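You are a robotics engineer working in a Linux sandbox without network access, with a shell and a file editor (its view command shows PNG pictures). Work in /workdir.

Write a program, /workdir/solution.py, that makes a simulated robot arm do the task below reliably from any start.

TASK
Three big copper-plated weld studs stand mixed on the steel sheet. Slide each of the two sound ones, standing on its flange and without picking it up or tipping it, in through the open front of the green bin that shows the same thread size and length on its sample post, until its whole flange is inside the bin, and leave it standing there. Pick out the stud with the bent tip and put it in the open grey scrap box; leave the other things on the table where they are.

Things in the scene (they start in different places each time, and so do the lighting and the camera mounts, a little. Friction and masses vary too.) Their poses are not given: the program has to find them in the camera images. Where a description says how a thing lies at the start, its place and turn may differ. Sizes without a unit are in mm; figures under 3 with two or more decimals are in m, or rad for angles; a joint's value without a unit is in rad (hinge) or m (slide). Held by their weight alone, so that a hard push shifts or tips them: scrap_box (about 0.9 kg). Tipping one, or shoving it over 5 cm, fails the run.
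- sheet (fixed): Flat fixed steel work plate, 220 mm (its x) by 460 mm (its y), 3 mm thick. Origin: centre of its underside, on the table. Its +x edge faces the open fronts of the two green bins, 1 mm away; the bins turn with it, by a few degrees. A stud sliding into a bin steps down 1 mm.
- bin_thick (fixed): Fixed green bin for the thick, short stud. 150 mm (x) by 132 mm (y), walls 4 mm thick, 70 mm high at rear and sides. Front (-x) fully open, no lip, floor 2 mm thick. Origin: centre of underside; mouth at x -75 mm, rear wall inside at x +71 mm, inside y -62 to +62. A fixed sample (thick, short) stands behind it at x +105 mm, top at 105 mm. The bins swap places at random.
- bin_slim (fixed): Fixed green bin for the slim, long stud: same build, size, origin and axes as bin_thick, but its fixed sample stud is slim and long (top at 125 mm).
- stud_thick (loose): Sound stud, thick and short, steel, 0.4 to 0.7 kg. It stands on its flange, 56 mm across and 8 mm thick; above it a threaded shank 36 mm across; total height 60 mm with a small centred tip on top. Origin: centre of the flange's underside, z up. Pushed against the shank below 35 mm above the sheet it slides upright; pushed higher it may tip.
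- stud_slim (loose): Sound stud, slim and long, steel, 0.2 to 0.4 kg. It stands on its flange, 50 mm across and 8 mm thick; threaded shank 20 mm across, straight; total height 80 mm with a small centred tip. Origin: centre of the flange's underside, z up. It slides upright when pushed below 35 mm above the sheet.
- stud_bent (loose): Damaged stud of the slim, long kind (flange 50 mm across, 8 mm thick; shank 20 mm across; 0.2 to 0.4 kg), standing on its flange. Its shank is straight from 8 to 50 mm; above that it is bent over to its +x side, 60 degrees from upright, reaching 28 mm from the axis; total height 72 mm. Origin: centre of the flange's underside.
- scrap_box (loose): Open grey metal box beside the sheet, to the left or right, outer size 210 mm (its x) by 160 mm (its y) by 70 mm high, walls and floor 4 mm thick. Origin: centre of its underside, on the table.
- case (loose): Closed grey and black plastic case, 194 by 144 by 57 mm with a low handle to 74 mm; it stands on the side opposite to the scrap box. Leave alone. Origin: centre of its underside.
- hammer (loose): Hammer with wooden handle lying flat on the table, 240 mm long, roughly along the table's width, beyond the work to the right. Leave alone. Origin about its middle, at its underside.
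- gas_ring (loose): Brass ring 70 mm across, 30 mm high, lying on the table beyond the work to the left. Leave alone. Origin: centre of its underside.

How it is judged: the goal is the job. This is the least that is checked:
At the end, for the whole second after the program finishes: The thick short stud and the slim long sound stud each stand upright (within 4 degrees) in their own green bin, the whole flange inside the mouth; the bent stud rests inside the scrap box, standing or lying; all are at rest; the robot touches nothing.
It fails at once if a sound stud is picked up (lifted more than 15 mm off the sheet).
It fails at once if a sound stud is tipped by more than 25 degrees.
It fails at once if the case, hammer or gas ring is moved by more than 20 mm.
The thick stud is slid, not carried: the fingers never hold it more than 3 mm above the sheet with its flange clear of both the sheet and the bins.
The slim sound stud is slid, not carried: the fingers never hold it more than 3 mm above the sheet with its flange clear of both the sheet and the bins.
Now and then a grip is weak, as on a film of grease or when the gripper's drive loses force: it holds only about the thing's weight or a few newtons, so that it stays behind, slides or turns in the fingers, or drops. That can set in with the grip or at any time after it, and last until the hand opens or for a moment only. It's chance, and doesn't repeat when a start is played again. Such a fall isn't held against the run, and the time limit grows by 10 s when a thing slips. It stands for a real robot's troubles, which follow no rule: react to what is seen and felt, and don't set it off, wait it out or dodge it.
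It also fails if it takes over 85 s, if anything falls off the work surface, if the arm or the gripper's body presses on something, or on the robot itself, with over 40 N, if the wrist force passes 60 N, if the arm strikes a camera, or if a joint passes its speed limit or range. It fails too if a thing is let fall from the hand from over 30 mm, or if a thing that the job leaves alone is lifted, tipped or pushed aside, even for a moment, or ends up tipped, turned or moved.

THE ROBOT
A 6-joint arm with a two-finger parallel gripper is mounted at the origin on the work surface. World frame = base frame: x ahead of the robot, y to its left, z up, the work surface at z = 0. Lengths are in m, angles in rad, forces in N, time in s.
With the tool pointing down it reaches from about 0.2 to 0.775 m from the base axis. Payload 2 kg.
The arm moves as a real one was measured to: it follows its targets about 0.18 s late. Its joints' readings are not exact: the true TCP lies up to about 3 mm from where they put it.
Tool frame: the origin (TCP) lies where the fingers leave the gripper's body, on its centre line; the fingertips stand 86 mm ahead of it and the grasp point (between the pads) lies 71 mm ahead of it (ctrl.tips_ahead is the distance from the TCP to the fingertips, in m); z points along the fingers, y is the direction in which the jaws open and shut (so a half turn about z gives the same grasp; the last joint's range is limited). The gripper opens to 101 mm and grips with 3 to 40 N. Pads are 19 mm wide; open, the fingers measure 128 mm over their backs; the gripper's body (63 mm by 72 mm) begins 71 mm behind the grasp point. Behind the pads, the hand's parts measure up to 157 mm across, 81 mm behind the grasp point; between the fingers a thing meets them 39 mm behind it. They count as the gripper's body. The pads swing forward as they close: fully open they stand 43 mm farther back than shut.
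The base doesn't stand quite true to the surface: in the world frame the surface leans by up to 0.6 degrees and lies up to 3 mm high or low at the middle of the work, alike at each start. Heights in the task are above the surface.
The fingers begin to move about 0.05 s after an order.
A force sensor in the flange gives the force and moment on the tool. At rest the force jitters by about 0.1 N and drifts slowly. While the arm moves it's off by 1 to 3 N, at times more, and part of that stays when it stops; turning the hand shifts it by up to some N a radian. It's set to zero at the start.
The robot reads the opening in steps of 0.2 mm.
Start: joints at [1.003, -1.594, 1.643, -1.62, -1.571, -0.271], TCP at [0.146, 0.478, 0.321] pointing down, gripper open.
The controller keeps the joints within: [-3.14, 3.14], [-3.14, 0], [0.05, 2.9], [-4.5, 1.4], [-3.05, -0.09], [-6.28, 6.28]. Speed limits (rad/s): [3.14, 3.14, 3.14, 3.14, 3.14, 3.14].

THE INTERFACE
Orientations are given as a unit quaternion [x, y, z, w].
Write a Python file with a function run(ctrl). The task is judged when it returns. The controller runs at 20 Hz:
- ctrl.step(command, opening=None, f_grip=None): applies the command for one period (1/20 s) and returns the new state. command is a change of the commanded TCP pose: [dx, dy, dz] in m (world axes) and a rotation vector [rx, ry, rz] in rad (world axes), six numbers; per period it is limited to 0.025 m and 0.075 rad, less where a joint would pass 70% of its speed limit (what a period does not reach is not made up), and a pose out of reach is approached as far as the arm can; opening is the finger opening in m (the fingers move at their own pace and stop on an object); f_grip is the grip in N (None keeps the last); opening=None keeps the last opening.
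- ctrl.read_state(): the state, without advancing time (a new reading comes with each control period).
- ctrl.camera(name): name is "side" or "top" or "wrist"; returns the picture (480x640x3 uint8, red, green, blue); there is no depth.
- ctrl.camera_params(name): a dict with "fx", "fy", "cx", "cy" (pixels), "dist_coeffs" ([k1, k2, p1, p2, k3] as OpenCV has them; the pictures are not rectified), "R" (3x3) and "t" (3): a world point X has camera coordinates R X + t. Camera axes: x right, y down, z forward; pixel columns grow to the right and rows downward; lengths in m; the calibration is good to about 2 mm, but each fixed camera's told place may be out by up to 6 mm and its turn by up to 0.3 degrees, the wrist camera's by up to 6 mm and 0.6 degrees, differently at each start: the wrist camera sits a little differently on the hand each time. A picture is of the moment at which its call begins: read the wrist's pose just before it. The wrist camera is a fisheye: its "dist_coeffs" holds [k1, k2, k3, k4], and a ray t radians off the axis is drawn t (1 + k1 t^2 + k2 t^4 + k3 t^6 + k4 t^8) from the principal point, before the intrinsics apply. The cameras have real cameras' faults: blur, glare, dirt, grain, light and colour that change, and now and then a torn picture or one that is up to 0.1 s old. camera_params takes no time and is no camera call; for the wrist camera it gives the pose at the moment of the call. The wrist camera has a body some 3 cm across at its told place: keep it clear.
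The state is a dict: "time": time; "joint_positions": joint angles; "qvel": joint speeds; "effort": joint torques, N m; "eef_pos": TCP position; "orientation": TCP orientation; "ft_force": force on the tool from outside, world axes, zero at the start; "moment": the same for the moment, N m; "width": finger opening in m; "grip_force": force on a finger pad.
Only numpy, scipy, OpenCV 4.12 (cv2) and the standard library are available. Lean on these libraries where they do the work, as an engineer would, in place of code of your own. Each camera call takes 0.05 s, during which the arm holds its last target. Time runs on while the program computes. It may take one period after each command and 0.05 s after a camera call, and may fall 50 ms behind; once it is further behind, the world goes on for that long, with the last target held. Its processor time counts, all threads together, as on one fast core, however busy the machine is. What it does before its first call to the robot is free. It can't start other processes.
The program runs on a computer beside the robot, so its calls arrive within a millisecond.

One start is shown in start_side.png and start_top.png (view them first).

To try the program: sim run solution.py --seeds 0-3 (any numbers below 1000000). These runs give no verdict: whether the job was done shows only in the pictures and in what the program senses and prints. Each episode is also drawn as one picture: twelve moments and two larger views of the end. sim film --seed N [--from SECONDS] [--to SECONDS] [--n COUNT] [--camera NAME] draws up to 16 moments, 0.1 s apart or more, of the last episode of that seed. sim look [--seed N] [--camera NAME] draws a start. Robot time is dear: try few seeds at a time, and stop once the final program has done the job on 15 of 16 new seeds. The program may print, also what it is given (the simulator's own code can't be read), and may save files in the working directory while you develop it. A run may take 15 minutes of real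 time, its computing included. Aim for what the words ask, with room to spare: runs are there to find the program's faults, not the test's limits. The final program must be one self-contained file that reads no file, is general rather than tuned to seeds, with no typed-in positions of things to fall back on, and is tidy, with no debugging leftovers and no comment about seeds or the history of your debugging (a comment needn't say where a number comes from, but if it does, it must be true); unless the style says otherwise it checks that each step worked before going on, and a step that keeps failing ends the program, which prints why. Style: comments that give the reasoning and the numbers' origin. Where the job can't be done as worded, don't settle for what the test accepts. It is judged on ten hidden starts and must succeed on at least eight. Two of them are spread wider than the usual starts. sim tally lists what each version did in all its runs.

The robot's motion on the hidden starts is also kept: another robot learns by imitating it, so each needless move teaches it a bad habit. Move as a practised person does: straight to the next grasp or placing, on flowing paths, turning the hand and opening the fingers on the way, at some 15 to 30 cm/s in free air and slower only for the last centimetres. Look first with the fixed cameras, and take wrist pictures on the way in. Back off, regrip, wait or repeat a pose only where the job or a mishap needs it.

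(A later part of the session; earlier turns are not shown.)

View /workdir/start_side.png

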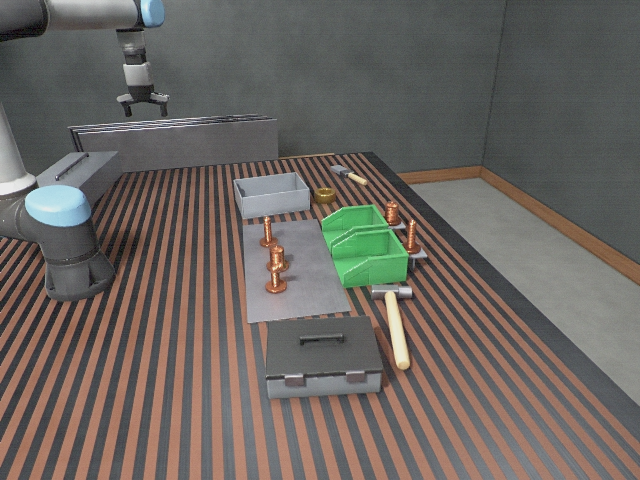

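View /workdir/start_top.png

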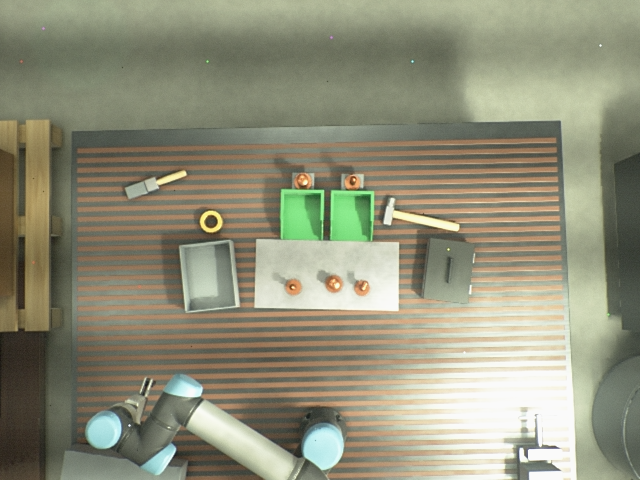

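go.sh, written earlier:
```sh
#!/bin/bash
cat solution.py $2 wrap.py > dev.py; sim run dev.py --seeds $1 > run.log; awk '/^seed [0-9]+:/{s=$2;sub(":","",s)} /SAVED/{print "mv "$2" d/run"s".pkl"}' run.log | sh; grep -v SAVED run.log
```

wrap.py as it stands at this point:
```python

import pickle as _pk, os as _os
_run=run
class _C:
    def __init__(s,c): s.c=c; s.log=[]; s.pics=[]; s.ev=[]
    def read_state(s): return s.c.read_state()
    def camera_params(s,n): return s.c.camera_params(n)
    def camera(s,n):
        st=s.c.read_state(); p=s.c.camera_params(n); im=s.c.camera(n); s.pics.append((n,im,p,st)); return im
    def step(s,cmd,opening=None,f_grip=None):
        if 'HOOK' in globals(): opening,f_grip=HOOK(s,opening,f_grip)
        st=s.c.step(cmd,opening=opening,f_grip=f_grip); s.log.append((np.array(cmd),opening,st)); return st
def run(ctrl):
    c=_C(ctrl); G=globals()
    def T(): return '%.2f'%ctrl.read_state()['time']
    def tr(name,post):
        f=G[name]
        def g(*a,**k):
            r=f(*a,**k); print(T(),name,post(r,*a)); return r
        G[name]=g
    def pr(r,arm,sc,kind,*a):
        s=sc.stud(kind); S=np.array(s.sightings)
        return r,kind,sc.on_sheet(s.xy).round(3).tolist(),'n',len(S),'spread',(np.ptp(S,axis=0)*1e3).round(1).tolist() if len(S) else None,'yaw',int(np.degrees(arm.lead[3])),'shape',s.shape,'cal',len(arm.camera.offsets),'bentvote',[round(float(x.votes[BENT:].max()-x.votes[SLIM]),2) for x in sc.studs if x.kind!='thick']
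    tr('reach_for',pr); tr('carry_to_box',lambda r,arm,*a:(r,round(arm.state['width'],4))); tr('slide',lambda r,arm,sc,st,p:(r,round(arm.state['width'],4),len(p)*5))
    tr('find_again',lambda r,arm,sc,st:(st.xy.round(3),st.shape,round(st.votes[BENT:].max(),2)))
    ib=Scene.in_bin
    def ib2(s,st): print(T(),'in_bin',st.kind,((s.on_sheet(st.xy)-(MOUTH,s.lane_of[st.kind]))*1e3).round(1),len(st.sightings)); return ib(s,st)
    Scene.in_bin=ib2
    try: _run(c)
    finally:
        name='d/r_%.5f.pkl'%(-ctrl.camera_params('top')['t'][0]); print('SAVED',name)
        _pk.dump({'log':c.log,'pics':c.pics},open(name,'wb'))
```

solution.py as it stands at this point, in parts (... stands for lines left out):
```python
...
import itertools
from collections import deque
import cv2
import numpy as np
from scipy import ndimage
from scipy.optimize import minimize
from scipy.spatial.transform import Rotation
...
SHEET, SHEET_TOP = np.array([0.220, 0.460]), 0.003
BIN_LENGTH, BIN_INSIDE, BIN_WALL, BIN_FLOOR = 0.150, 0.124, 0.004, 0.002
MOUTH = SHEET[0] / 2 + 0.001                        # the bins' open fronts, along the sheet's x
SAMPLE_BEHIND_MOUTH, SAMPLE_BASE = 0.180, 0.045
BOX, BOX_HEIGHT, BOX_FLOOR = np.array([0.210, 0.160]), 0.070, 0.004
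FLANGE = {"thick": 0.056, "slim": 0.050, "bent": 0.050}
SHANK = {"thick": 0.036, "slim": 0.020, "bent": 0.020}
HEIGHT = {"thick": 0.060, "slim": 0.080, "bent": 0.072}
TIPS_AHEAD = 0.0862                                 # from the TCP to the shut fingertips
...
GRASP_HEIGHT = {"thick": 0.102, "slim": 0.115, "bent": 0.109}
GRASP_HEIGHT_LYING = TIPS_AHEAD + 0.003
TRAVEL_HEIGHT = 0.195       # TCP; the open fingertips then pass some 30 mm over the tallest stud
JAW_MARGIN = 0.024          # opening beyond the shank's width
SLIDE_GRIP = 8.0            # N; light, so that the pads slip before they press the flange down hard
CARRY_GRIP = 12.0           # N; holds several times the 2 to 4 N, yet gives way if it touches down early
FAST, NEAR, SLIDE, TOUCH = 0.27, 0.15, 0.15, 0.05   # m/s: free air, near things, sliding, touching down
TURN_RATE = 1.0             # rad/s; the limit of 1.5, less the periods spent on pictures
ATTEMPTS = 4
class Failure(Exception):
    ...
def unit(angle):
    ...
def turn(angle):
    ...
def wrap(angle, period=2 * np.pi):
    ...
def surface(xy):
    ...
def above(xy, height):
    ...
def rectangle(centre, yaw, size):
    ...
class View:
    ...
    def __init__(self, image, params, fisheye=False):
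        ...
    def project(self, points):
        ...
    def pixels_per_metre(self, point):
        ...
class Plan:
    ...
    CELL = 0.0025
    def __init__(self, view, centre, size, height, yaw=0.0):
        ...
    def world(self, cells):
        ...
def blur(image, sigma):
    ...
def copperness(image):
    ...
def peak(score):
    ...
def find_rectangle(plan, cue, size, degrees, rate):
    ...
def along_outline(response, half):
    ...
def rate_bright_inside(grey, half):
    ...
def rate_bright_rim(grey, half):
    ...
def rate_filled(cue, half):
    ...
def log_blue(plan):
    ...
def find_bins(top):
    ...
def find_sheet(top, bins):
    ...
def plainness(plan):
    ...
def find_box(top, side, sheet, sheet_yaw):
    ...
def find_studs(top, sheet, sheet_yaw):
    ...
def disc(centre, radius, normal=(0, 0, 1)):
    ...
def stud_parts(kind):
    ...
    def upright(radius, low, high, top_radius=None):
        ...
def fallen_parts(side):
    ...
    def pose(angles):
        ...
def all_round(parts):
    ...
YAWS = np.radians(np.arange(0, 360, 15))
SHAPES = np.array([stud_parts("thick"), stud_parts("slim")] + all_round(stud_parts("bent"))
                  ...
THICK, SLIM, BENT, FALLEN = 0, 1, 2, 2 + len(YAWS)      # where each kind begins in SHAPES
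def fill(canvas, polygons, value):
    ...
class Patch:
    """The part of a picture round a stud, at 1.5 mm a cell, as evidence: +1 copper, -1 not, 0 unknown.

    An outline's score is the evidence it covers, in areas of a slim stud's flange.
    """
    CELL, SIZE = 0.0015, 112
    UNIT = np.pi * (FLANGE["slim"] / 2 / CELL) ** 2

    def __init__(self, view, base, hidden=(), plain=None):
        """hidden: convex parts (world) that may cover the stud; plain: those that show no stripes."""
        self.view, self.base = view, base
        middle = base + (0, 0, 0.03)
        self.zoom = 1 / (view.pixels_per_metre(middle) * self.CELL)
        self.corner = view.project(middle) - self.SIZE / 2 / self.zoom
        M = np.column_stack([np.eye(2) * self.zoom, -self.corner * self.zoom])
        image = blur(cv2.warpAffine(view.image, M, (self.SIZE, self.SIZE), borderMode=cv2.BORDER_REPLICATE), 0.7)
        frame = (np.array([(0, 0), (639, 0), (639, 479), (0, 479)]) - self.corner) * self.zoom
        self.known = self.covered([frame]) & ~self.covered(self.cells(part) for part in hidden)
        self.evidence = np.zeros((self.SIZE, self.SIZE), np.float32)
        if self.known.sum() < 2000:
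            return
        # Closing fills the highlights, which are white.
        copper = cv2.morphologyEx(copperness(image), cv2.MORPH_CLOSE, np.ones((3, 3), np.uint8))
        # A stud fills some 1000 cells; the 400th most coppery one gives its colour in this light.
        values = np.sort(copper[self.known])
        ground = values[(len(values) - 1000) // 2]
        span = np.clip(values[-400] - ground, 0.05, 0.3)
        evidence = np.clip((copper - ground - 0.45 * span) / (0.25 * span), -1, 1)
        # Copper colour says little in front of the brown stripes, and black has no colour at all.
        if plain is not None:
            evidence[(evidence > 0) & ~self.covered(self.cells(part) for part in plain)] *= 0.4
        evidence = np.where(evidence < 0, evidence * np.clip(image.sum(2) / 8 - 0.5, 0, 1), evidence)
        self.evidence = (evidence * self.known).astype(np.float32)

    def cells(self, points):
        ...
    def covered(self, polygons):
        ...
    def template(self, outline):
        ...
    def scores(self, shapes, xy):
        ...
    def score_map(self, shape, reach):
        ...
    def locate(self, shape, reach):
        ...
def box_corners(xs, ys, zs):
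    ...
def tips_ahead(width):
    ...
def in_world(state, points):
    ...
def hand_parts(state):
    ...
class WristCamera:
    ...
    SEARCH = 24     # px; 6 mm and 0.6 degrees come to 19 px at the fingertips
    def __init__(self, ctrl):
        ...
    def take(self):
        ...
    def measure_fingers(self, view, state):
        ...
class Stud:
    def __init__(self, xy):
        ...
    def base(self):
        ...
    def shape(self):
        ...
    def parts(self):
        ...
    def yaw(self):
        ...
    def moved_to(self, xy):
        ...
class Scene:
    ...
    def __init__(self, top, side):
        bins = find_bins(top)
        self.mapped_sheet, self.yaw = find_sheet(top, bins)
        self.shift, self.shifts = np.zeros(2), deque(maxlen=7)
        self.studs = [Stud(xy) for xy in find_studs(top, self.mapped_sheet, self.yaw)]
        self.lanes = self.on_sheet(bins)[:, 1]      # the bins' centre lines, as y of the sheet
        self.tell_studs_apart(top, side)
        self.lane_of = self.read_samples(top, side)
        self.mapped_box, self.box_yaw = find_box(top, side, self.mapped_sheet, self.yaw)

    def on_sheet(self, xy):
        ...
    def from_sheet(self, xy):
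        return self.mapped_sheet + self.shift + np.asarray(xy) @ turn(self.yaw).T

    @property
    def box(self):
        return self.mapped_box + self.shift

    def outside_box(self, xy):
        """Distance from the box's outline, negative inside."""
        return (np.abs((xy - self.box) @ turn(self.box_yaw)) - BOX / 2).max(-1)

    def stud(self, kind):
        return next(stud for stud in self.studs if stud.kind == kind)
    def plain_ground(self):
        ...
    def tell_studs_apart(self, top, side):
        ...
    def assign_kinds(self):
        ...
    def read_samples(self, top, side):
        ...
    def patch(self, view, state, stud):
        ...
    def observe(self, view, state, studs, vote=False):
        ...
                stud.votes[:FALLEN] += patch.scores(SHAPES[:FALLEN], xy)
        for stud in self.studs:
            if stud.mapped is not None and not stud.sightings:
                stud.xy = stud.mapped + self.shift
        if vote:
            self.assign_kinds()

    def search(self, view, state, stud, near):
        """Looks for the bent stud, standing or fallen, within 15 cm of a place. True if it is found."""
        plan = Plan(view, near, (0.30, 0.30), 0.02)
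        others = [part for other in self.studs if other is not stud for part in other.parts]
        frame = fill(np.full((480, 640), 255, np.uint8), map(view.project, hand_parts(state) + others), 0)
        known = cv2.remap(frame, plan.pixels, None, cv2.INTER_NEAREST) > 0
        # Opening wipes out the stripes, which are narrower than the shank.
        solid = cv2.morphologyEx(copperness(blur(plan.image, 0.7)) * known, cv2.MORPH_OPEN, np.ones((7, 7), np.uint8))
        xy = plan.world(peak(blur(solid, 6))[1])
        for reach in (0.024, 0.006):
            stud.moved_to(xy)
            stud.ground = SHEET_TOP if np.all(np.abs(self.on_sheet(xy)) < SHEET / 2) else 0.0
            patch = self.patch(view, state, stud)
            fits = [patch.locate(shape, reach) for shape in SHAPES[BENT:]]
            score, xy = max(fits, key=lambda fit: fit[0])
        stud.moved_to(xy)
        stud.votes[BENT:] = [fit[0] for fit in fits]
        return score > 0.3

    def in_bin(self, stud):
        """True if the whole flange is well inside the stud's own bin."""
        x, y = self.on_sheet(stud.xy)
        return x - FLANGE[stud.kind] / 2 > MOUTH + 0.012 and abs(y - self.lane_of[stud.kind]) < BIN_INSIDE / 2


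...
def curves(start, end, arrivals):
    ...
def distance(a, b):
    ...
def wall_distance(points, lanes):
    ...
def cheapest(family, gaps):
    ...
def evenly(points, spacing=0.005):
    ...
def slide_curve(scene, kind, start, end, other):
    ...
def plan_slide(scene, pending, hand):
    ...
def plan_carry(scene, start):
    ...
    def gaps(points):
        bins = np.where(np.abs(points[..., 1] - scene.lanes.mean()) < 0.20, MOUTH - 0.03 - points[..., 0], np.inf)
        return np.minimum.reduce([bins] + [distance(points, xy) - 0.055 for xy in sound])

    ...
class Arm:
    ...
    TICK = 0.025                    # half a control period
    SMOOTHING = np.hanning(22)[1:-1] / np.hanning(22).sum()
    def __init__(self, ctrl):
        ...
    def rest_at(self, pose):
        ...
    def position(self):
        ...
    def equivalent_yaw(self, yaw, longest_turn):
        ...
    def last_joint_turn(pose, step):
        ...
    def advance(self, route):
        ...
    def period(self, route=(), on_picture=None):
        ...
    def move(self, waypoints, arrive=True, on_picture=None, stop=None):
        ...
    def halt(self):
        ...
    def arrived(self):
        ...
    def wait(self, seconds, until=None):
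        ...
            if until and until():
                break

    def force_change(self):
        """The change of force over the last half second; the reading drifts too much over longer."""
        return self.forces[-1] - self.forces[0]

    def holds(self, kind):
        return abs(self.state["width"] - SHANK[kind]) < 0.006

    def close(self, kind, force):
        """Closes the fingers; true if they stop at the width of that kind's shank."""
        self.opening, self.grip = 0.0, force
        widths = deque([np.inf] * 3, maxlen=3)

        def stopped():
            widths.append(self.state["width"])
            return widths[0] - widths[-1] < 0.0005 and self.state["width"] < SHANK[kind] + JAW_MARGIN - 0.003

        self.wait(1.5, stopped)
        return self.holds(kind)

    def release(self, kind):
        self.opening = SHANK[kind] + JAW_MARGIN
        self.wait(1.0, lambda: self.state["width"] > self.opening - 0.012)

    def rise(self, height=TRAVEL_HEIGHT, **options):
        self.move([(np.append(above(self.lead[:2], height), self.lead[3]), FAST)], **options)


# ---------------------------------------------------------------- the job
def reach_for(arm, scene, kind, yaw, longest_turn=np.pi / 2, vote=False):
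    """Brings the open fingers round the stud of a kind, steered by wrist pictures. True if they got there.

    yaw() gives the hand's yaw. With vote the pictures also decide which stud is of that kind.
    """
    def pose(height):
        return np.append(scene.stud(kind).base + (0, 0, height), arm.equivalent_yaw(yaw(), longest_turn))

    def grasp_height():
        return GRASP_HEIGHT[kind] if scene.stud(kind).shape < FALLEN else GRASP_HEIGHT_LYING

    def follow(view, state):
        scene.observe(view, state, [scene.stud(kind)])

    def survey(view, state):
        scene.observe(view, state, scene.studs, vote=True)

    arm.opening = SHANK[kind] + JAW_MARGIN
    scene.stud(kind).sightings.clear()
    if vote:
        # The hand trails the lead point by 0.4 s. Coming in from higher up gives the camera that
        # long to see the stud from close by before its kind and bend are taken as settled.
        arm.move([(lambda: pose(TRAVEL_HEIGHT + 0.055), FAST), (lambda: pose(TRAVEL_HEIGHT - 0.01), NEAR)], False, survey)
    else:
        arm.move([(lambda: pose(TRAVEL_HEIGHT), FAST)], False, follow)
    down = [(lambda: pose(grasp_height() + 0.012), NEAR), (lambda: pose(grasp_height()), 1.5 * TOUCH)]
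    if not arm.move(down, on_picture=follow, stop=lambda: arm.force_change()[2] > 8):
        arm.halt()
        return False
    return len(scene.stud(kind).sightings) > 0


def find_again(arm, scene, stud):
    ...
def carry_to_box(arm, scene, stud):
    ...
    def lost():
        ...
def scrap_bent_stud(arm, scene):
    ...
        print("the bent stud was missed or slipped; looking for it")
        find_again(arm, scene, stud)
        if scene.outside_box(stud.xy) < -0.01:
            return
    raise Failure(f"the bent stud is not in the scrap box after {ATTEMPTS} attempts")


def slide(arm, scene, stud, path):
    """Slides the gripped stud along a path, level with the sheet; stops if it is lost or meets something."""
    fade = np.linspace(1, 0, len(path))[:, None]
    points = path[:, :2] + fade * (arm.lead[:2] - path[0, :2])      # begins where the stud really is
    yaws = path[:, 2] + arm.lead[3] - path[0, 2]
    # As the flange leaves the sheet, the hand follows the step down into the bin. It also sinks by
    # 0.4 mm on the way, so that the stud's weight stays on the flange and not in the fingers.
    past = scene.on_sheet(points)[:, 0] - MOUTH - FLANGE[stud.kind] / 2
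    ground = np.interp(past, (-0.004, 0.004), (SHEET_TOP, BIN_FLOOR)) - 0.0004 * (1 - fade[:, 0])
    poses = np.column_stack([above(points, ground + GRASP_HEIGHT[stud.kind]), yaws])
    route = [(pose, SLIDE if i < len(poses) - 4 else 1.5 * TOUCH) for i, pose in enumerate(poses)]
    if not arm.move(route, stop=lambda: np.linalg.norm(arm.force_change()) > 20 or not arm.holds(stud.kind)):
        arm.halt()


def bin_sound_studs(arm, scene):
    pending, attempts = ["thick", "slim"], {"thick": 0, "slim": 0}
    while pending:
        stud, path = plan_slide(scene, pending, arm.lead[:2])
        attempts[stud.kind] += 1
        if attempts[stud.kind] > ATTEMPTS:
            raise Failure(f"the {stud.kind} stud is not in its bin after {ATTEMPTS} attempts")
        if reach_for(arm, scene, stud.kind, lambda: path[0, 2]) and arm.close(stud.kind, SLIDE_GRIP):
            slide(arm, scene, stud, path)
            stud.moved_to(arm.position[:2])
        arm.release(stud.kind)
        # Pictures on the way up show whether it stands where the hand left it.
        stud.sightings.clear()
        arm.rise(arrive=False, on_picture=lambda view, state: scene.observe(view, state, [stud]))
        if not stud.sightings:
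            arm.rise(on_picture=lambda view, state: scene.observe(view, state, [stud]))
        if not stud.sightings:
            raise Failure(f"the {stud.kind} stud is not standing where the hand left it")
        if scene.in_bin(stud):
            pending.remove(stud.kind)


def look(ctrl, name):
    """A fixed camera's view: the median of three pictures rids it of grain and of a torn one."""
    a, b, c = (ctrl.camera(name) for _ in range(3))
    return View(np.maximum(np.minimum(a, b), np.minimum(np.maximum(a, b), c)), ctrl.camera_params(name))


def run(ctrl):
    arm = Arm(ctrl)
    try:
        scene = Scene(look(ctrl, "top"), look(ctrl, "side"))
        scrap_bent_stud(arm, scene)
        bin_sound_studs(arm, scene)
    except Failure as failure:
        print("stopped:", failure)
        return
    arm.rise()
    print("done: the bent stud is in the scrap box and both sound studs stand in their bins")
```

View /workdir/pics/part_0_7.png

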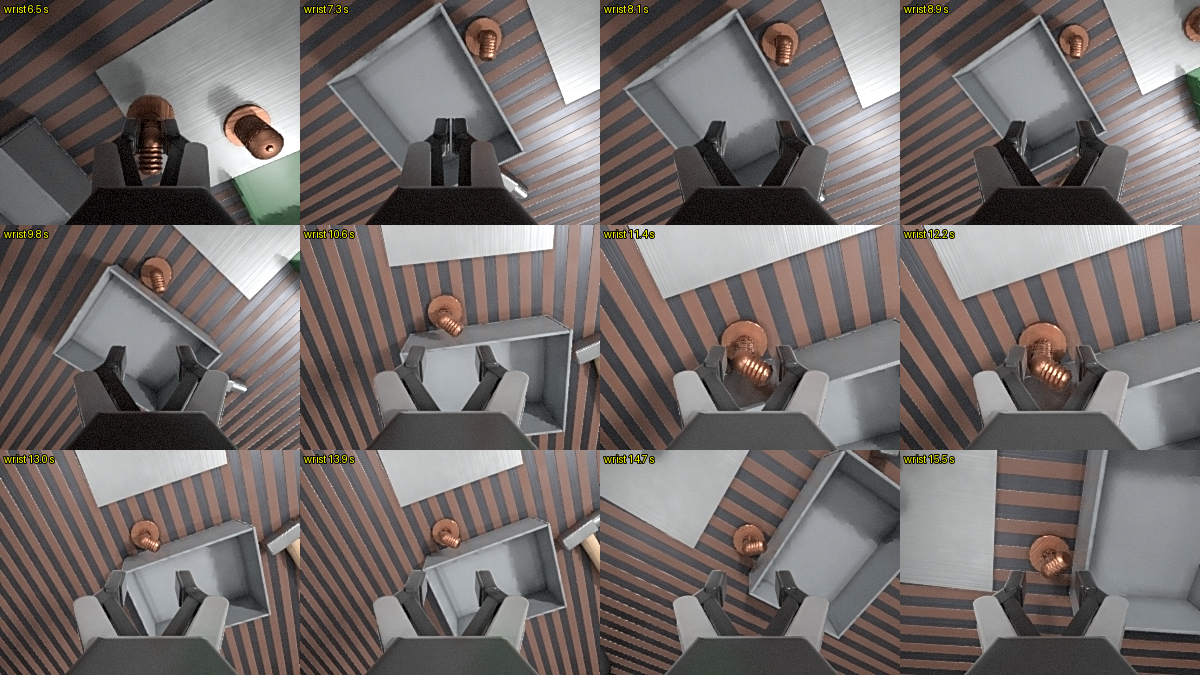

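```bash
cd /workdir; python3 - <<'E'
s=open('solution.py').read()
def rep(a,b):
    global s
    assert s.count(a)==1,a
    s=s.replace(a,b)
def cut(a,b,new):
    global s
    i=s.index(a); j=s.index(b,i); s=s[:i]+new+s[j:]
rep('''    def __init__(self, view, base, hidden=(), plain=None):
        """hidden: convex parts (world) that may cover the stud; plain: those that show no stripes."""''',
'''    def __init__(self, view, base, hidden=(), plain=None, before=None):
        """hidden: convex parts (world) that may cover the stud; plain: those that show no stripes;
        before: an earlier picture from the same fixed camera, which shows where the stripes are."""''')
rep('''        image = blur(cv2.warpAffine(view.image, M, (self.SIZE, self.SIZE), borderMode=cv2.BORDER_REPLICATE), 0.7)
''','''
        def crop(picture):
            return blur(cv2.warpAffine(picture, M, (self.SIZE, self.SIZE), borderMode=cv2.BORDER_REPLICATE), 0.7)

        image = crop(view.image)
''')
rep('''            evidence[(evidence > 0) & ~self.covered(self.cells(part) for part in plain)] *= 0.4
''','''            doubtful = (evidence > 0) & ~self.covered(self.cells(part) for part in plain)
            trust = 0.4 if before is None else np.clip((copper - copperness(crop(before))) / (0.2 * span) - 1, -0.5, 1)
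            evidence = np.where(doubtful, evidence * trust, evidence)
''')
rep('''        bins = find_bins(top)
''','''        self.first_picture = top.image
        bins = find_bins(top)
''')
rep('''    def outside_box(''','''    def over_sheet(self, xy, margin=0.0):
        return np.all(np.abs(self.on_sheet(xy)) < SHEET / 2 - margin, axis=-1)

    def outside_box(''')
cut("    def search(","    def in_bin",'''    def search(self, top, stud):
        """Looks in a new top view for a stud that was lost, standing or fallen. True if it is found."""
        top.t -= top.R[:, :2] @ self.shift
        plan = Plan(top, stud.xy, (0.40, 0.40), 0.015)
        cells = plan.world(np.moveaxis(np.indices(plan.image.shape[:2]), 0, -1))
        # The stud is where copper has appeared. The first picture's own studs and the robot's blue
        # caps are no part of the background.
        before = copperness(cv2.remap(self.first_picture, plan.pixels, None, cv2.INTER_LINEAR))
        grey = np.percentile(before, 30)
        gain = copperness(plan.image) - np.where(self.over_sheet(cells), grey, np.maximum(before, grey))
        others = [other for other in self.studs if other is not stud]
        for other in others:
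            gain[distance(cells, other.xy) < 0.034] = 0
        xy = plan.world(peak(blur(gain, 5))[1])

        shapes = slice(BENT, None) if stud.kind == "bent" else slice(stud.shape, stud.shape + 1)
        ground = SHEET_TOP if self.over_sheet(xy) else 0.0
        patch = Patch(top, above(xy, ground), [part for other in others for part in other.parts],
                      self.plain_ground(), self.first_picture)
        scores, places = zip(*(patch.locate(shape, 0.027) for shape in SHAPES[shapes]))
        best = int(np.argmax(scores))
        stud.moved_to(places[best])
        stud.ground = ground
        if stud.kind == "bent":
            # From above a standing stud's bend hardly shows, but one that lands upright has hardly turned.
            standing = 0.1 * np.cos(YAWS - stud.yaw)
            stud.votes[BENT:] = scores
            if BENT + best < FALLEN:
                stud.votes[BENT:FALLEN], stud.votes[FALLEN:] = standing, -np.inf
        return scores[best] > 0.4

    def has_slipped(self, view, state, stud, hang):
        """True if a wrist picture shows the carried stud out of its place in the fingers.

        Seen at a slant of 21 degrees, sliding down by 11 mm looks like a shift of 4 mm. Only the plain
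        sheet behind it lets that be told.
        """
        base = state["eef_pos"] - (0, 0, hang)
        if not self.over_sheet(base[:2], 0.03):
            return False
        hidden = hand_parts(state) + [part for other in self.studs if other is not stud for part in other.parts]
        score, xy = Patch(view, base, hidden, self.plain_ground()).locate(SHAPES[stud.shape], 0.015)
        return score > 0.2 and distance(xy, base[:2]) > 0.004

    def room_for_hand(self, stud, yaw, opening):
        """The least gap between the open hand at a stud and the box, the bins and the other studs."""
        def outline(half_width):
            grid = np.stack(np.meshgrid((-0.012, 0.012), np.linspace(-half_width, half_width, 9)), -1)
            return stud.xy + grid.reshape(-1, 2) @ turn(yaw).T

        # The knuckles are wider than the fingers but pass over the flanges and the bins' low fronts.
        fingers, knuckles = outline(opening / 2 + 0.014), outline(opening / 2 + 0.033)
        gaps = [self.outside_box(knuckles), wall_distance(self.on_sheet(fingers), self.lanes)]
        for other in self.studs:
            if other is not stud:
                gaps.append(distance(knuckles, other.xy) - SHANK[other.kind] / 2)
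                if stud.shape >= FALLEN:
                    gaps.append(distance(fingers, other.xy) - FLANGE[other.kind] / 2)
        return np.min(gaps)

''')
rep('''        return np.minimum.reduce([bins] + [distance(points, xy) - 0.055 for xy in sound])''','''        return np.minimum.reduce([bins] + [distance(points, xy) - 0.055 for xy in sound])''')
rep('''    def holds(self, kind):
        return abs(self.state["width"] - SHANK[kind]) < 0.006

    def close(self, kind, force):
        """Closes the fingers; true if they stop at the width of that kind's shank."""
        self.opening, self.grip = 0.0, force
''','''    def holds(self, kind):
        return abs(self.state["width"] - SHANK[kind]) < 0.006

    def close(self, force):
        start = self.state["width"]
        self.opening, self.grip = 0.0, force
''')
rep('''self.state["width"] < SHANK[kind] + JAW_MARGIN - 0.003

        self.wait(1.5, stopped)
        return self.holds(kind)

    def release(self, kind):
        self.opening = SHANK[kind] + JAW_MARGIN
''','''self.state["width"] < start - 0.002

        self.wait(1.5, stopped)

    def release(self, kind):
        self.opening = max(self.state["width"], SHANK[kind]) + JAW_MARGIN
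''')
cut("def reach_for(","def slide(arm",'''def look(ctrl, name):
    """A fixed camera's view: the median of three pictures rids it of grain and of a torn one."""
    a, b, c = (ctrl.camera(name) for _ in range(3))
    return View(np.maximum(np.minimum(a, b), np.minimum(np.maximum(a, b), c)), ctrl.camera_params(name))


def reach_for(arm, scene, kind, yaw, opening, vote=False):
    """Brings the open fingers round the stud of a kind, steered by wrist pictures. True if they got there.

    yaw() gives the hand's yaw. With vote the pictures also decide which stud is of that kind.
    """
    def pose(height):
        return np.append(scene.stud(kind).base + (0, 0, height), yaw())

    def follow(view, state):
        # Among the stripes, where a stud may have fallen, the top camera's place is the better one.
        if scene.stud(kind).ground > 0:
            scene.observe(view, state, [scene.stud(kind)])

    def survey(view, state):
        scene.observe(view, state, scene.studs, vote=True)

    arm.opening = opening
    if vote:
        # The hand trails the lead point by 0.4 s. Coming in from higher up gives the camera that
        # long to see the stud from close by before its kind and bend are taken as settled.
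        arm.move([(lambda: pose(TRAVEL_HEIGHT + 0.055), FAST), (lambda: pose(TRAVEL_HEIGHT - 0.01), NEAR)], False, survey)
    elif distance(arm.lead, scene.stud(kind).xy) > 0.008:
        scene.stud(kind).sightings.clear()
        arm.move([(lambda: pose(TRAVEL_HEIGHT), FAST)], False, follow)
    height = GRASP_HEIGHT[kind] if scene.stud(kind).shape < FALLEN else GRASP_HEIGHT_LYING
    down = [(lambda: pose(height + 0.012), NEAR), (lambda: pose(height), 1.5 * TOUCH)]
    if not arm.move(down, on_picture=follow, stop=lambda: arm.force_change()[2] > 8):
        arm.halt()
        return False
    return True


def find_again(arm, scene, stud):
    """Finds a lost stud with the top camera, the arm drawn back towards its base to clear the view."""
    print(f"looking for the {stud.kind} stud")
    arm.rise(arrive=False)
    back = 0.27 * arm.lead[:2] / np.linalg.norm(arm.lead[:2])
    arm.move([(np.append(above(back, TRAVEL_HEIGHT + 0.03), arm.lead[3]), FAST)])
    if not scene.search(look(arm.ctrl, "top"), stud):
        raise Failure(f"the {stud.kind} stud is lost and cannot be found again")


def grasp_yaw(arm, scene, opening, longest_turn):
    """The hand's yaw for the bent stud: as near to along the bend, or the fallen shank, as there is room."""
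    stud = scene.stud("bent")
    for degrees in sorted(range(-90, 91, 10), key=abs):
        yaw = stud.yaw + np.pi + np.radians(degrees)
        # Askew, the fingers must still pass the tip, which reaches 28 mm from the axis.
        passes = abs(degrees) <= 30 or (opening > 0.06 and stud.shape < FALLEN)
        if passes and scene.room_for_hand(stud, yaw, opening) > 0.004:
            return arm.equivalent_yaw(yaw, longest_turn)
    raise Failure("there is no room for the hand round the bent stud")


def carry_to_box(arm, scene, stud):
    """Carries the gripped stud into the box and sets it down. False if it slipped before it was inside."""
    hang, yaw = arm.lead[2] - stud.base[2], arm.lead[3]     # from the stud's underside up to the TCP
    slips = []

    def watch(view, state):
        slips.append(scene.has_slipped(view, state, stud, hang))

    def lost():
        return arm.state["width"] < SHANK["bent"] / 2

    def touched():
        return arm.force_change()[2] > 8

    path = plan_carry(scene, arm.lead[:2])
    route = [(np.append(above(point[:2], point[2] + hang), yaw), FAST if i else NEAR) for i, point in enumerate(path)]
    if not arm.move(route, arrive=False, on_picture=watch, stop=lambda: lost() or any(slips)):
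        # Still in the fingers and over the sheet: stand it there, to be gripped afresh.
        here = arm.position[:2]
        arm.rest_at(arm.command)
        if not lost() and not arm.move([(np.append(above(here, SHEET_TOP + hang), yaw), 1.5 * TOUCH)], stop=touched):
            arm.halt()
        return False
    floor = np.append(above(path[-1, :2], BOX_FLOOR + hang), yaw)
    down = [(floor + (0, 0, 0.045, 0), FAST), (floor + (0, 0, 0.012, 0), NEAR), (floor, TOUCH)]
    if arm.move(down, stop=lambda: lost() or touched()):
        return True
    arm.halt()
    # A stud that has slid down in the fingers touches early, but by no more than its gripped length.
    inside = arm.position[2] - floor[2] < 0.045 and scene.outside_box(arm.position[:2]) < -0.05
    if not inside and not lost():
        raise Failure("the bent stud met something where the scrap box should be open")
    return inside


def scrap_bent_stud(arm, scene):
    opening = SHANK["bent"] + JAW_MARGIN
    for attempt in range(ATTEMPTS):
        # The bend shows best pointing away from the wrist camera; that is worth a longer turn on the way in.
        longest_turn = np.radians(125 if attempt == 0 else 90)
        there = reach_for(arm, scene, "bent", lambda: grasp_yaw(arm, scene, opening, longest_turn), opening, vote=attempt == 0)
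        stud = scene.stud("bent")
        if there:
            arm.close(CARRY_GRIP)
        # Gripped askew, with the tip between the pads, it is up to 38 mm wide.
        placed = there and 0.014 < arm.state["width"] < opening - 0.018 and carry_to_box(arm, scene, stud)
        stud.moved_to(arm.position[:2])
        arm.release("bent")
        if placed:
            arm.rise(arrive=False)
            return
        print("the bent stud slipped or was missed")
        if there and scene.over_sheet(stud.xy):
            arm.move([(arm.lead, NEAR)])
            scene.observe(*arm.camera.take(), [stud])
        if not stud.sightings or distance(stud.xy, arm.lead) > 0.008:
            find_again(arm, scene, stud)
            if scene.outside_box(stud.xy) < -0.01:
                return
            # Its bend may point anywhere if it landed upright: open wide enough to pass the tip.
            opening = 0.068 if stud.shape < FALLEN else SHANK["bent"] + JAW_MARGIN
    raise Failure(f"the bent stud is not in the scrap box after {ATTEMPTS} attempts")


''')
cut("        if reach_for(arm, scene, stud.kind","def run(ctrl)",'''        if reach_for(arm, scene, stud.kind, lambda: arm.equivalent_yaw(path[0, 2], np.pi / 2), SHANK[stud.kind] + JAW_MARGIN):
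            arm.close(SLIDE_GRIP)
            if arm.holds(stud.kind):
                slide(arm, scene, stud, path)
        stud.moved_to(arm.position[:2])
        arm.release(stud.kind)
        # Pictures on the way up show whether it stands where the hand left it.
        for arrive in (False, True):
            if not stud.sightings:
                arm.rise(arrive=arrive, on_picture=lambda view, state: scene.observe(view, state, [stud]))
        if not stud.sightings:
            find_again(arm, scene, stud)
        if scene.in_bin(stud):
            pending.remove(stud.kind)


''')
rep('''    def rise(self, height=TRAVEL_HEIGHT, **options):
        self.move([(np.append(above(self.lead[:2], height), self.lead[3]), FAST)], **options)''','''    def rise(self, **options):
        self.move([(np.append(above(self.lead[:2], TRAVEL_HEIGHT), self.lead[3]), FAST)], **options)''')
open('solution.py','w').write(s)
w=open('wrap.py').read()
w=w.replace("    Scene.in_bin=ib2\n","""    Scene.in_bin=ib2
    D=[]; hs=Scene.has_slipped; lo=Patch.locate
    def hs2(s,*a):
        def lo2(p,sh,r):
            x=lo(p,sh,r); D.append('%.1f/%.2f'%(distance(x[1],p.base)*1e3,x[0])); return x
        Patch.locate=lo2
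        try: return hs(s,*a)
        finally: Patch.locate=lo
    Scene.has_slipped=hs2
""").replace("    finally:\n        name","    finally:\n        print('held',' '.join(D))\n        name")
open('wrap.py','w').write(w)
E
./go.sh 5-9 hook.py
```

```text
seed 5: stopped at 29.82 s: the program stopped with an error, or used up its computing time (29.82 s, 0.52 s of it while the program computed)
  peaks (forces smoothed over 0.04 s; joint_speed as a share of its limit): {'wrist_N': 7.9, 'joint_speed': 0.28}
  printed:
    Traceback (most recent call last):
      File "/workdir/dev.py", line 1147, in run
        _pk.dump({'log':c.log,'pics':c.pics},open(name,'wb'))
        ~~~~~~~~^^^^^^^^^^^^^^^^^^^^^^^^^^^^^^^^^^^^^^^^^^^^^
    OSError: [Errno 27] File too large
    3.33 reach_for (True, 'bent', [-0.014, 0.159], 'n', 5, 'spread', [0.5, 0.3], 'yaw', 88, 'shape', 20, 'cal', 13, 'bentvote', [0.01, 0.8])
    DROP 4.97 [-0.073 -0.192  0.021]
    6.58 carry_to_box (False, 0.0)
    the bent stud slipped or was missed
    looking for the bent stud
    8.70 find_again (array([0.354, 0.067]), 20, np.float64(0.1))
    10.30 reach_for (True, 'bent', [-0.083, -0.066], 'n', 5, 'spread', [0.2, 1.7], 'yaw', 88, 'shape', 20, 'cal', 20, 'bentvote', [0.01, -8.94])
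    11.55 carry_to_box (False, 0.0081)
    the bent stud slipped or was missed
    looking for the bent stud
    13.62 find_again (array([0.353, 0.062]), 20, np.float64(0.1))
    15.37 reach_for (True, 'bent', [-0.082, -0.071], 'n', 5, 'spread', [0.3, 1.0], 'yaw', 88, 'shape', 20, 'cal', 24, 'bentvote', [0.01, -8.94])
    18.72 carry_to_box (True, 0.0194)
    21.62 reach_for (True, 'slim', [-0.008, -0.099], 'n', 5, 'spread', [0.8, 1.0], 'yaw', 103, 'shape', 1, 'cal', 24, 'bentvote', [0.01, -8.94])
    23.92 slide (None, 0.0194, 195)
    24.42 in_bin slim [61.6  0.3] 1
    26.42 reach_for (True, 'thick', [0.011, 0.024], 'n', 5, 'spread', [0.5, 0.5], 'yaw', 109, 'shape', 0, 'cal', 24, 'bentvote', [0.01, -8.94])
    28.62 slide (None, 0.0355, 180)
    29.17 in_bin thick [65.5 -2. ] 2
    done: the bent stud is in the scrap box and both sound studs stand in their bins
    held 0.4/0.66 1.0/0.68 0.9/0.67 1.2/0.69 1.5/0.69 1.7/0.69 18.1/0.53 1.5/0.69 1.7/0.59
seed 6: stopped at 28.88 s: the program stopped with an error, or used up its computing time (28.88 s, 0.28 s of it while the program computed)
  peaks (forces smoothed over 0.04 s; joint_speed as a share of its limit): {'wrist_N': 8.37, 'joint_speed': 0.45}
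  printed:
    Traceback (most recent call last):
      File "/workdir/dev.py", line 1147, in run
        _pk.dump({'log':c.log,'pics':c.pics},open(name,'wb'))
        ~~~~~~~~^^^^^^^^^^^^^^^^^^^^^^^^^^^^^^^^^^^^^^^^^^^^^
    OSError: [Errno 27] File too large
    4.29 reach_for (True, 'bent', [-0.001, -0.055], 'n', 5, 'spread', [0.8, 0.7], 'yaw', 101, 'shape', 9, 'cal', 23, 'bentvote', [-0.42, 0.27])
    DROP 6.19 [-0.049  0.251  0.06 ]
    6.74 carry_to_box (np.False_, 0.0057)
    the bent stud slipped or was missed
    looking for the bent stud
    9.38 find_again (array([0.363, 0.341]), 29, np.float64(1.07))
    11.68 reach_for (True, 'bent', [-0.146, 0.275], 'n', 0, 'spread', None, 'yaw', 44, 'shape', 29, 'cal', 24, 'bentvote', [-0.42, -1.27])
    14.58 carry_to_box (True, 0.0192)
    17.33 reach_for (True, 'slim', [0.027, 0.155], 'n', 5, 'spread', [0.9, 0.9], 'yaw', 10, 'shape', 1, 'cal', 24, 'bentvote', [-0.42, -1.27])
    20.78 slide (None, 0.0194, 335)
    21.33 in_bin slim [62.3  0. ] 2
    24.13 reach_for (True, 'thick', [0.036, -0.171], 'n', 5, 'spread', [0.3, 0.3], 'yaw', -1, 'shape', 0, 'cal', 24, 'bentvote', [-0.42, -1.27])
    27.68 slide (None, 0.0355, 350)
    28.28 in_bin thick [64.6 -0.2] 2
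    done: the bent stud is in the scrap box and both sound studs stand in their bins
    held 0.4/0.57 0.5/0.56 1.1/0.52 0.4/0.53 0.6/0.54 0.6/0.54 0.6/0.53 1.0/0.51
seed 7: stopped at 26.16 s: the program stopped with an error, or used up its computing time (26.16 s, 0.31 s of it while the program computed)
  peaks (forces smoothed over 0.04 s; joint_speed as a share of its limit): {'wrist_N': 7.09, 'joint_speed': 0.49}
  printed:
    Traceback (most recent call last):
      File "/workdir/dev.py", line 1147, in run
        _pk.dump({'log':c.log,'pics':c.pics},open(name,'wb'))
        ~~~~~~~~^^^^^^^^^^^^^^^^^^^^^^^^^^^^^^^^^^^^^^^^^^^^^
    OSError: [Errno 27] File too large
    4.73 reach_for (True, 'bent', [0.04, -0.011], 'n', 5, 'spread', [1.5, 1.3], 'yaw', 148, 'shape', 24, 'cal', 24, 'bentvote', [-0.94, 0.36])
    DROP 6.78 [-0.085 -0.237  0.079]
    7.38 carry_to_box (np.False_, 0.0057)
    the bent stud slipped or was missed
    looking for the bent stud
    9.76 find_again (array([ 0.416, -0.183]), 24, np.float64(0.1))
    11.91 reach_for (True, 'bent', [-0.038, -0.299], 'n', 0, 'spread', None, 'yaw', 98, 'shape', 24, 'cal', 24, 'bentvote', [-0.94, -3.62])
    14.76 carry_to_box (True, 0.036)
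    17.71 reach_for (True, 'thick', [0.038, -0.103], 'n', 5, 'spread', [0.2, 0.1], 'yaw', 103, 'shape', 0, 'cal', 24, 'bentvote', [-0.94, -3.62])
    19.66 slide (None, 0.0355, 145)
    20.26 in_bin thick [66.1 -0.3] 2
    22.61 reach_for (True, 'slim', [-0.014, 0.146], 'n', 5, 'spread', [1.0, 0.3], 'yaw', 68, 'shape', 1, 'cal', 24, 'bentvote', [-0.94, -3.62])
    25.01 slide (None, 0.0194, 205)
    25.56 in_bin slim [64.9  1.2] 2
    done: the bent stud is in the scrap box and both sound studs stand in their bins
    held 0.8/0.70 0.6/0.71 0.6/0.70 0.9/0.70 0.7/0.48 1.2/0.69 1.4/0.71
seed 8: stopped at 23.98 s: the program stopped with an error, or used up its computing time (23.98 s, 0.33 s of it while the program computed)
  peaks (forces smoothed over 0.04 s; joint_speed as a share of its limit): {'wrist_N': 7.75, 'joint_speed': 0.48}
  printed:
    Traceback (most recent call last):
      File "/workdir/dev.py", line 1147, in run
        _pk.dump({'log':c.log,'pics':c.pics},open(name,'wb'))
        ~~~~~~~~^^^^^^^^^^^^^^^^^^^^^^^^^^^^^^^^^^^^^^^^^^^^^
    OSError: [Errno 27] File too large
    4.72 reach_for (True, 'bent', [-0.035, -0.152], 'n', 5, 'spread', [0.2, 0.4], 'yaw', 45, 'shape', 5, 'cal', 25, 'bentvote', [-0.02, 1.63])
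    DROP 5.47 [-0.001  0.002  0.006]
    6.03 carry_to_box (False, 0.0229)
    the bent stud slipped or was missed
    looking for the bent stud
    8.03 find_again (array([ 0.386, -0.112]), 5, np.float64(0.1))
    9.78 reach_for (True, 'bent', [-0.062, -0.087], 'n', 5, 'spread', [0.7, 0.3], 'yaw', 45, 'shape', 5, 'cal', 25, 'bentvote', [-0.02, -7.71])
    13.43 carry_to_box (True, 0.0205)
    16.23 reach_for (True, 'thick', [-0.006, 0.091], 'n', 5, 'spread', [0.3, 0.2], 'yaw', 91, 'shape', 0, 'cal', 25, 'bentvote', [-0.02, -7.71])
    18.48 slide (None, 0.0355, 190)
    19.08 in_bin thick [66.  -0.3] 2
    20.93 reach_for (True, 'slim', [0.06, -0.04], 'n', 5, 'spread', [0.1, 0.3], 'yaw', 59, 'shape', 1, 'cal', 25, 'bentvote', [-0.02, -7.71])
    22.83 slide (None, 0.0196, 130)
    23.38 in_bin slim [63.8 -0.6] 2
    done: the bent stud is in the scrap box and both sound studs stand in their bins
    held 0.5/0.54 0.2/0.54 0.2/0.55 11.8/0.45 1.2/0.53 0.6/0.56 0.7/0.56 0.9/0.53 1.6/0.51 2.0/0.49
seed 9: ran (22.7 s, 0.3 s of it while the program computed)
  peaks (forces smoothed over 0.04 s; joint_speed as a share of its limit): {'wrist_N': 6.99, 'joint_speed': 0.44}
  printed:
    4.28 reach_for (True, 'bent', [-0.022, 0.046], 'n', 5, 'spread', [0.1, 1.0], 'yaw', 89, 'shape', 20, 'cal', 18, 'bentvote', [-0.01, 0.22])
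    DROP 6.53 [ 0.038 -0.318  0.102]
    7.03 carry_to_box (np.False_, 0.0057)
    the bent stud slipped or was missed
    looking for the bent stud
    9.75 find_again (array([ 0.404, -0.451]), 72, np.float64(0.9))
    11.95 reach_for (True, 'slim', [-0.056, -0.182], 'n', 5, 'spread', [2.0, 2.4], 'yaw', 126, 'shape', 1, 'cal', 24, 'bentvote', [-0.01, -1.34])
    14.70 slide (None, 0.0194, 260)
    15.25 in_bin slim [62.1 -1.5] 2
    17.90 reach_for (True, 'thick', [0.036, 0.17], 'n', 5, 'spread', [1.2, 2.0], 'yaw', 25, 'shape', 0, 'cal', 24, 'bentvote', [-0.01, -1.34])
    20.20 slide (None, 0.0358, 185)
    20.80 in_bin thick [66.8 -1.9] 2
    done: the bent stud is in the scrap box and both sound studs stand in their bins
    held 1.4/0.71 1.4/0.71 1.5/0.71 1.5/0.71 1.5/0.71 1.2/0.59 1.6/0.54
seed 5 drawn, picture: /workdir/pics/film_47_5.png
seed 6 drawn, picture: /workdir/pics/film_47_6.png
seed 7 drawn, picture: /workdir/pics/film_47_7.png
seed 8 drawn, picture: /workdir/pics/film_47_8.png
seed 9 drawn, picture: /workdir/pics/film_47_9.png
5 run
```

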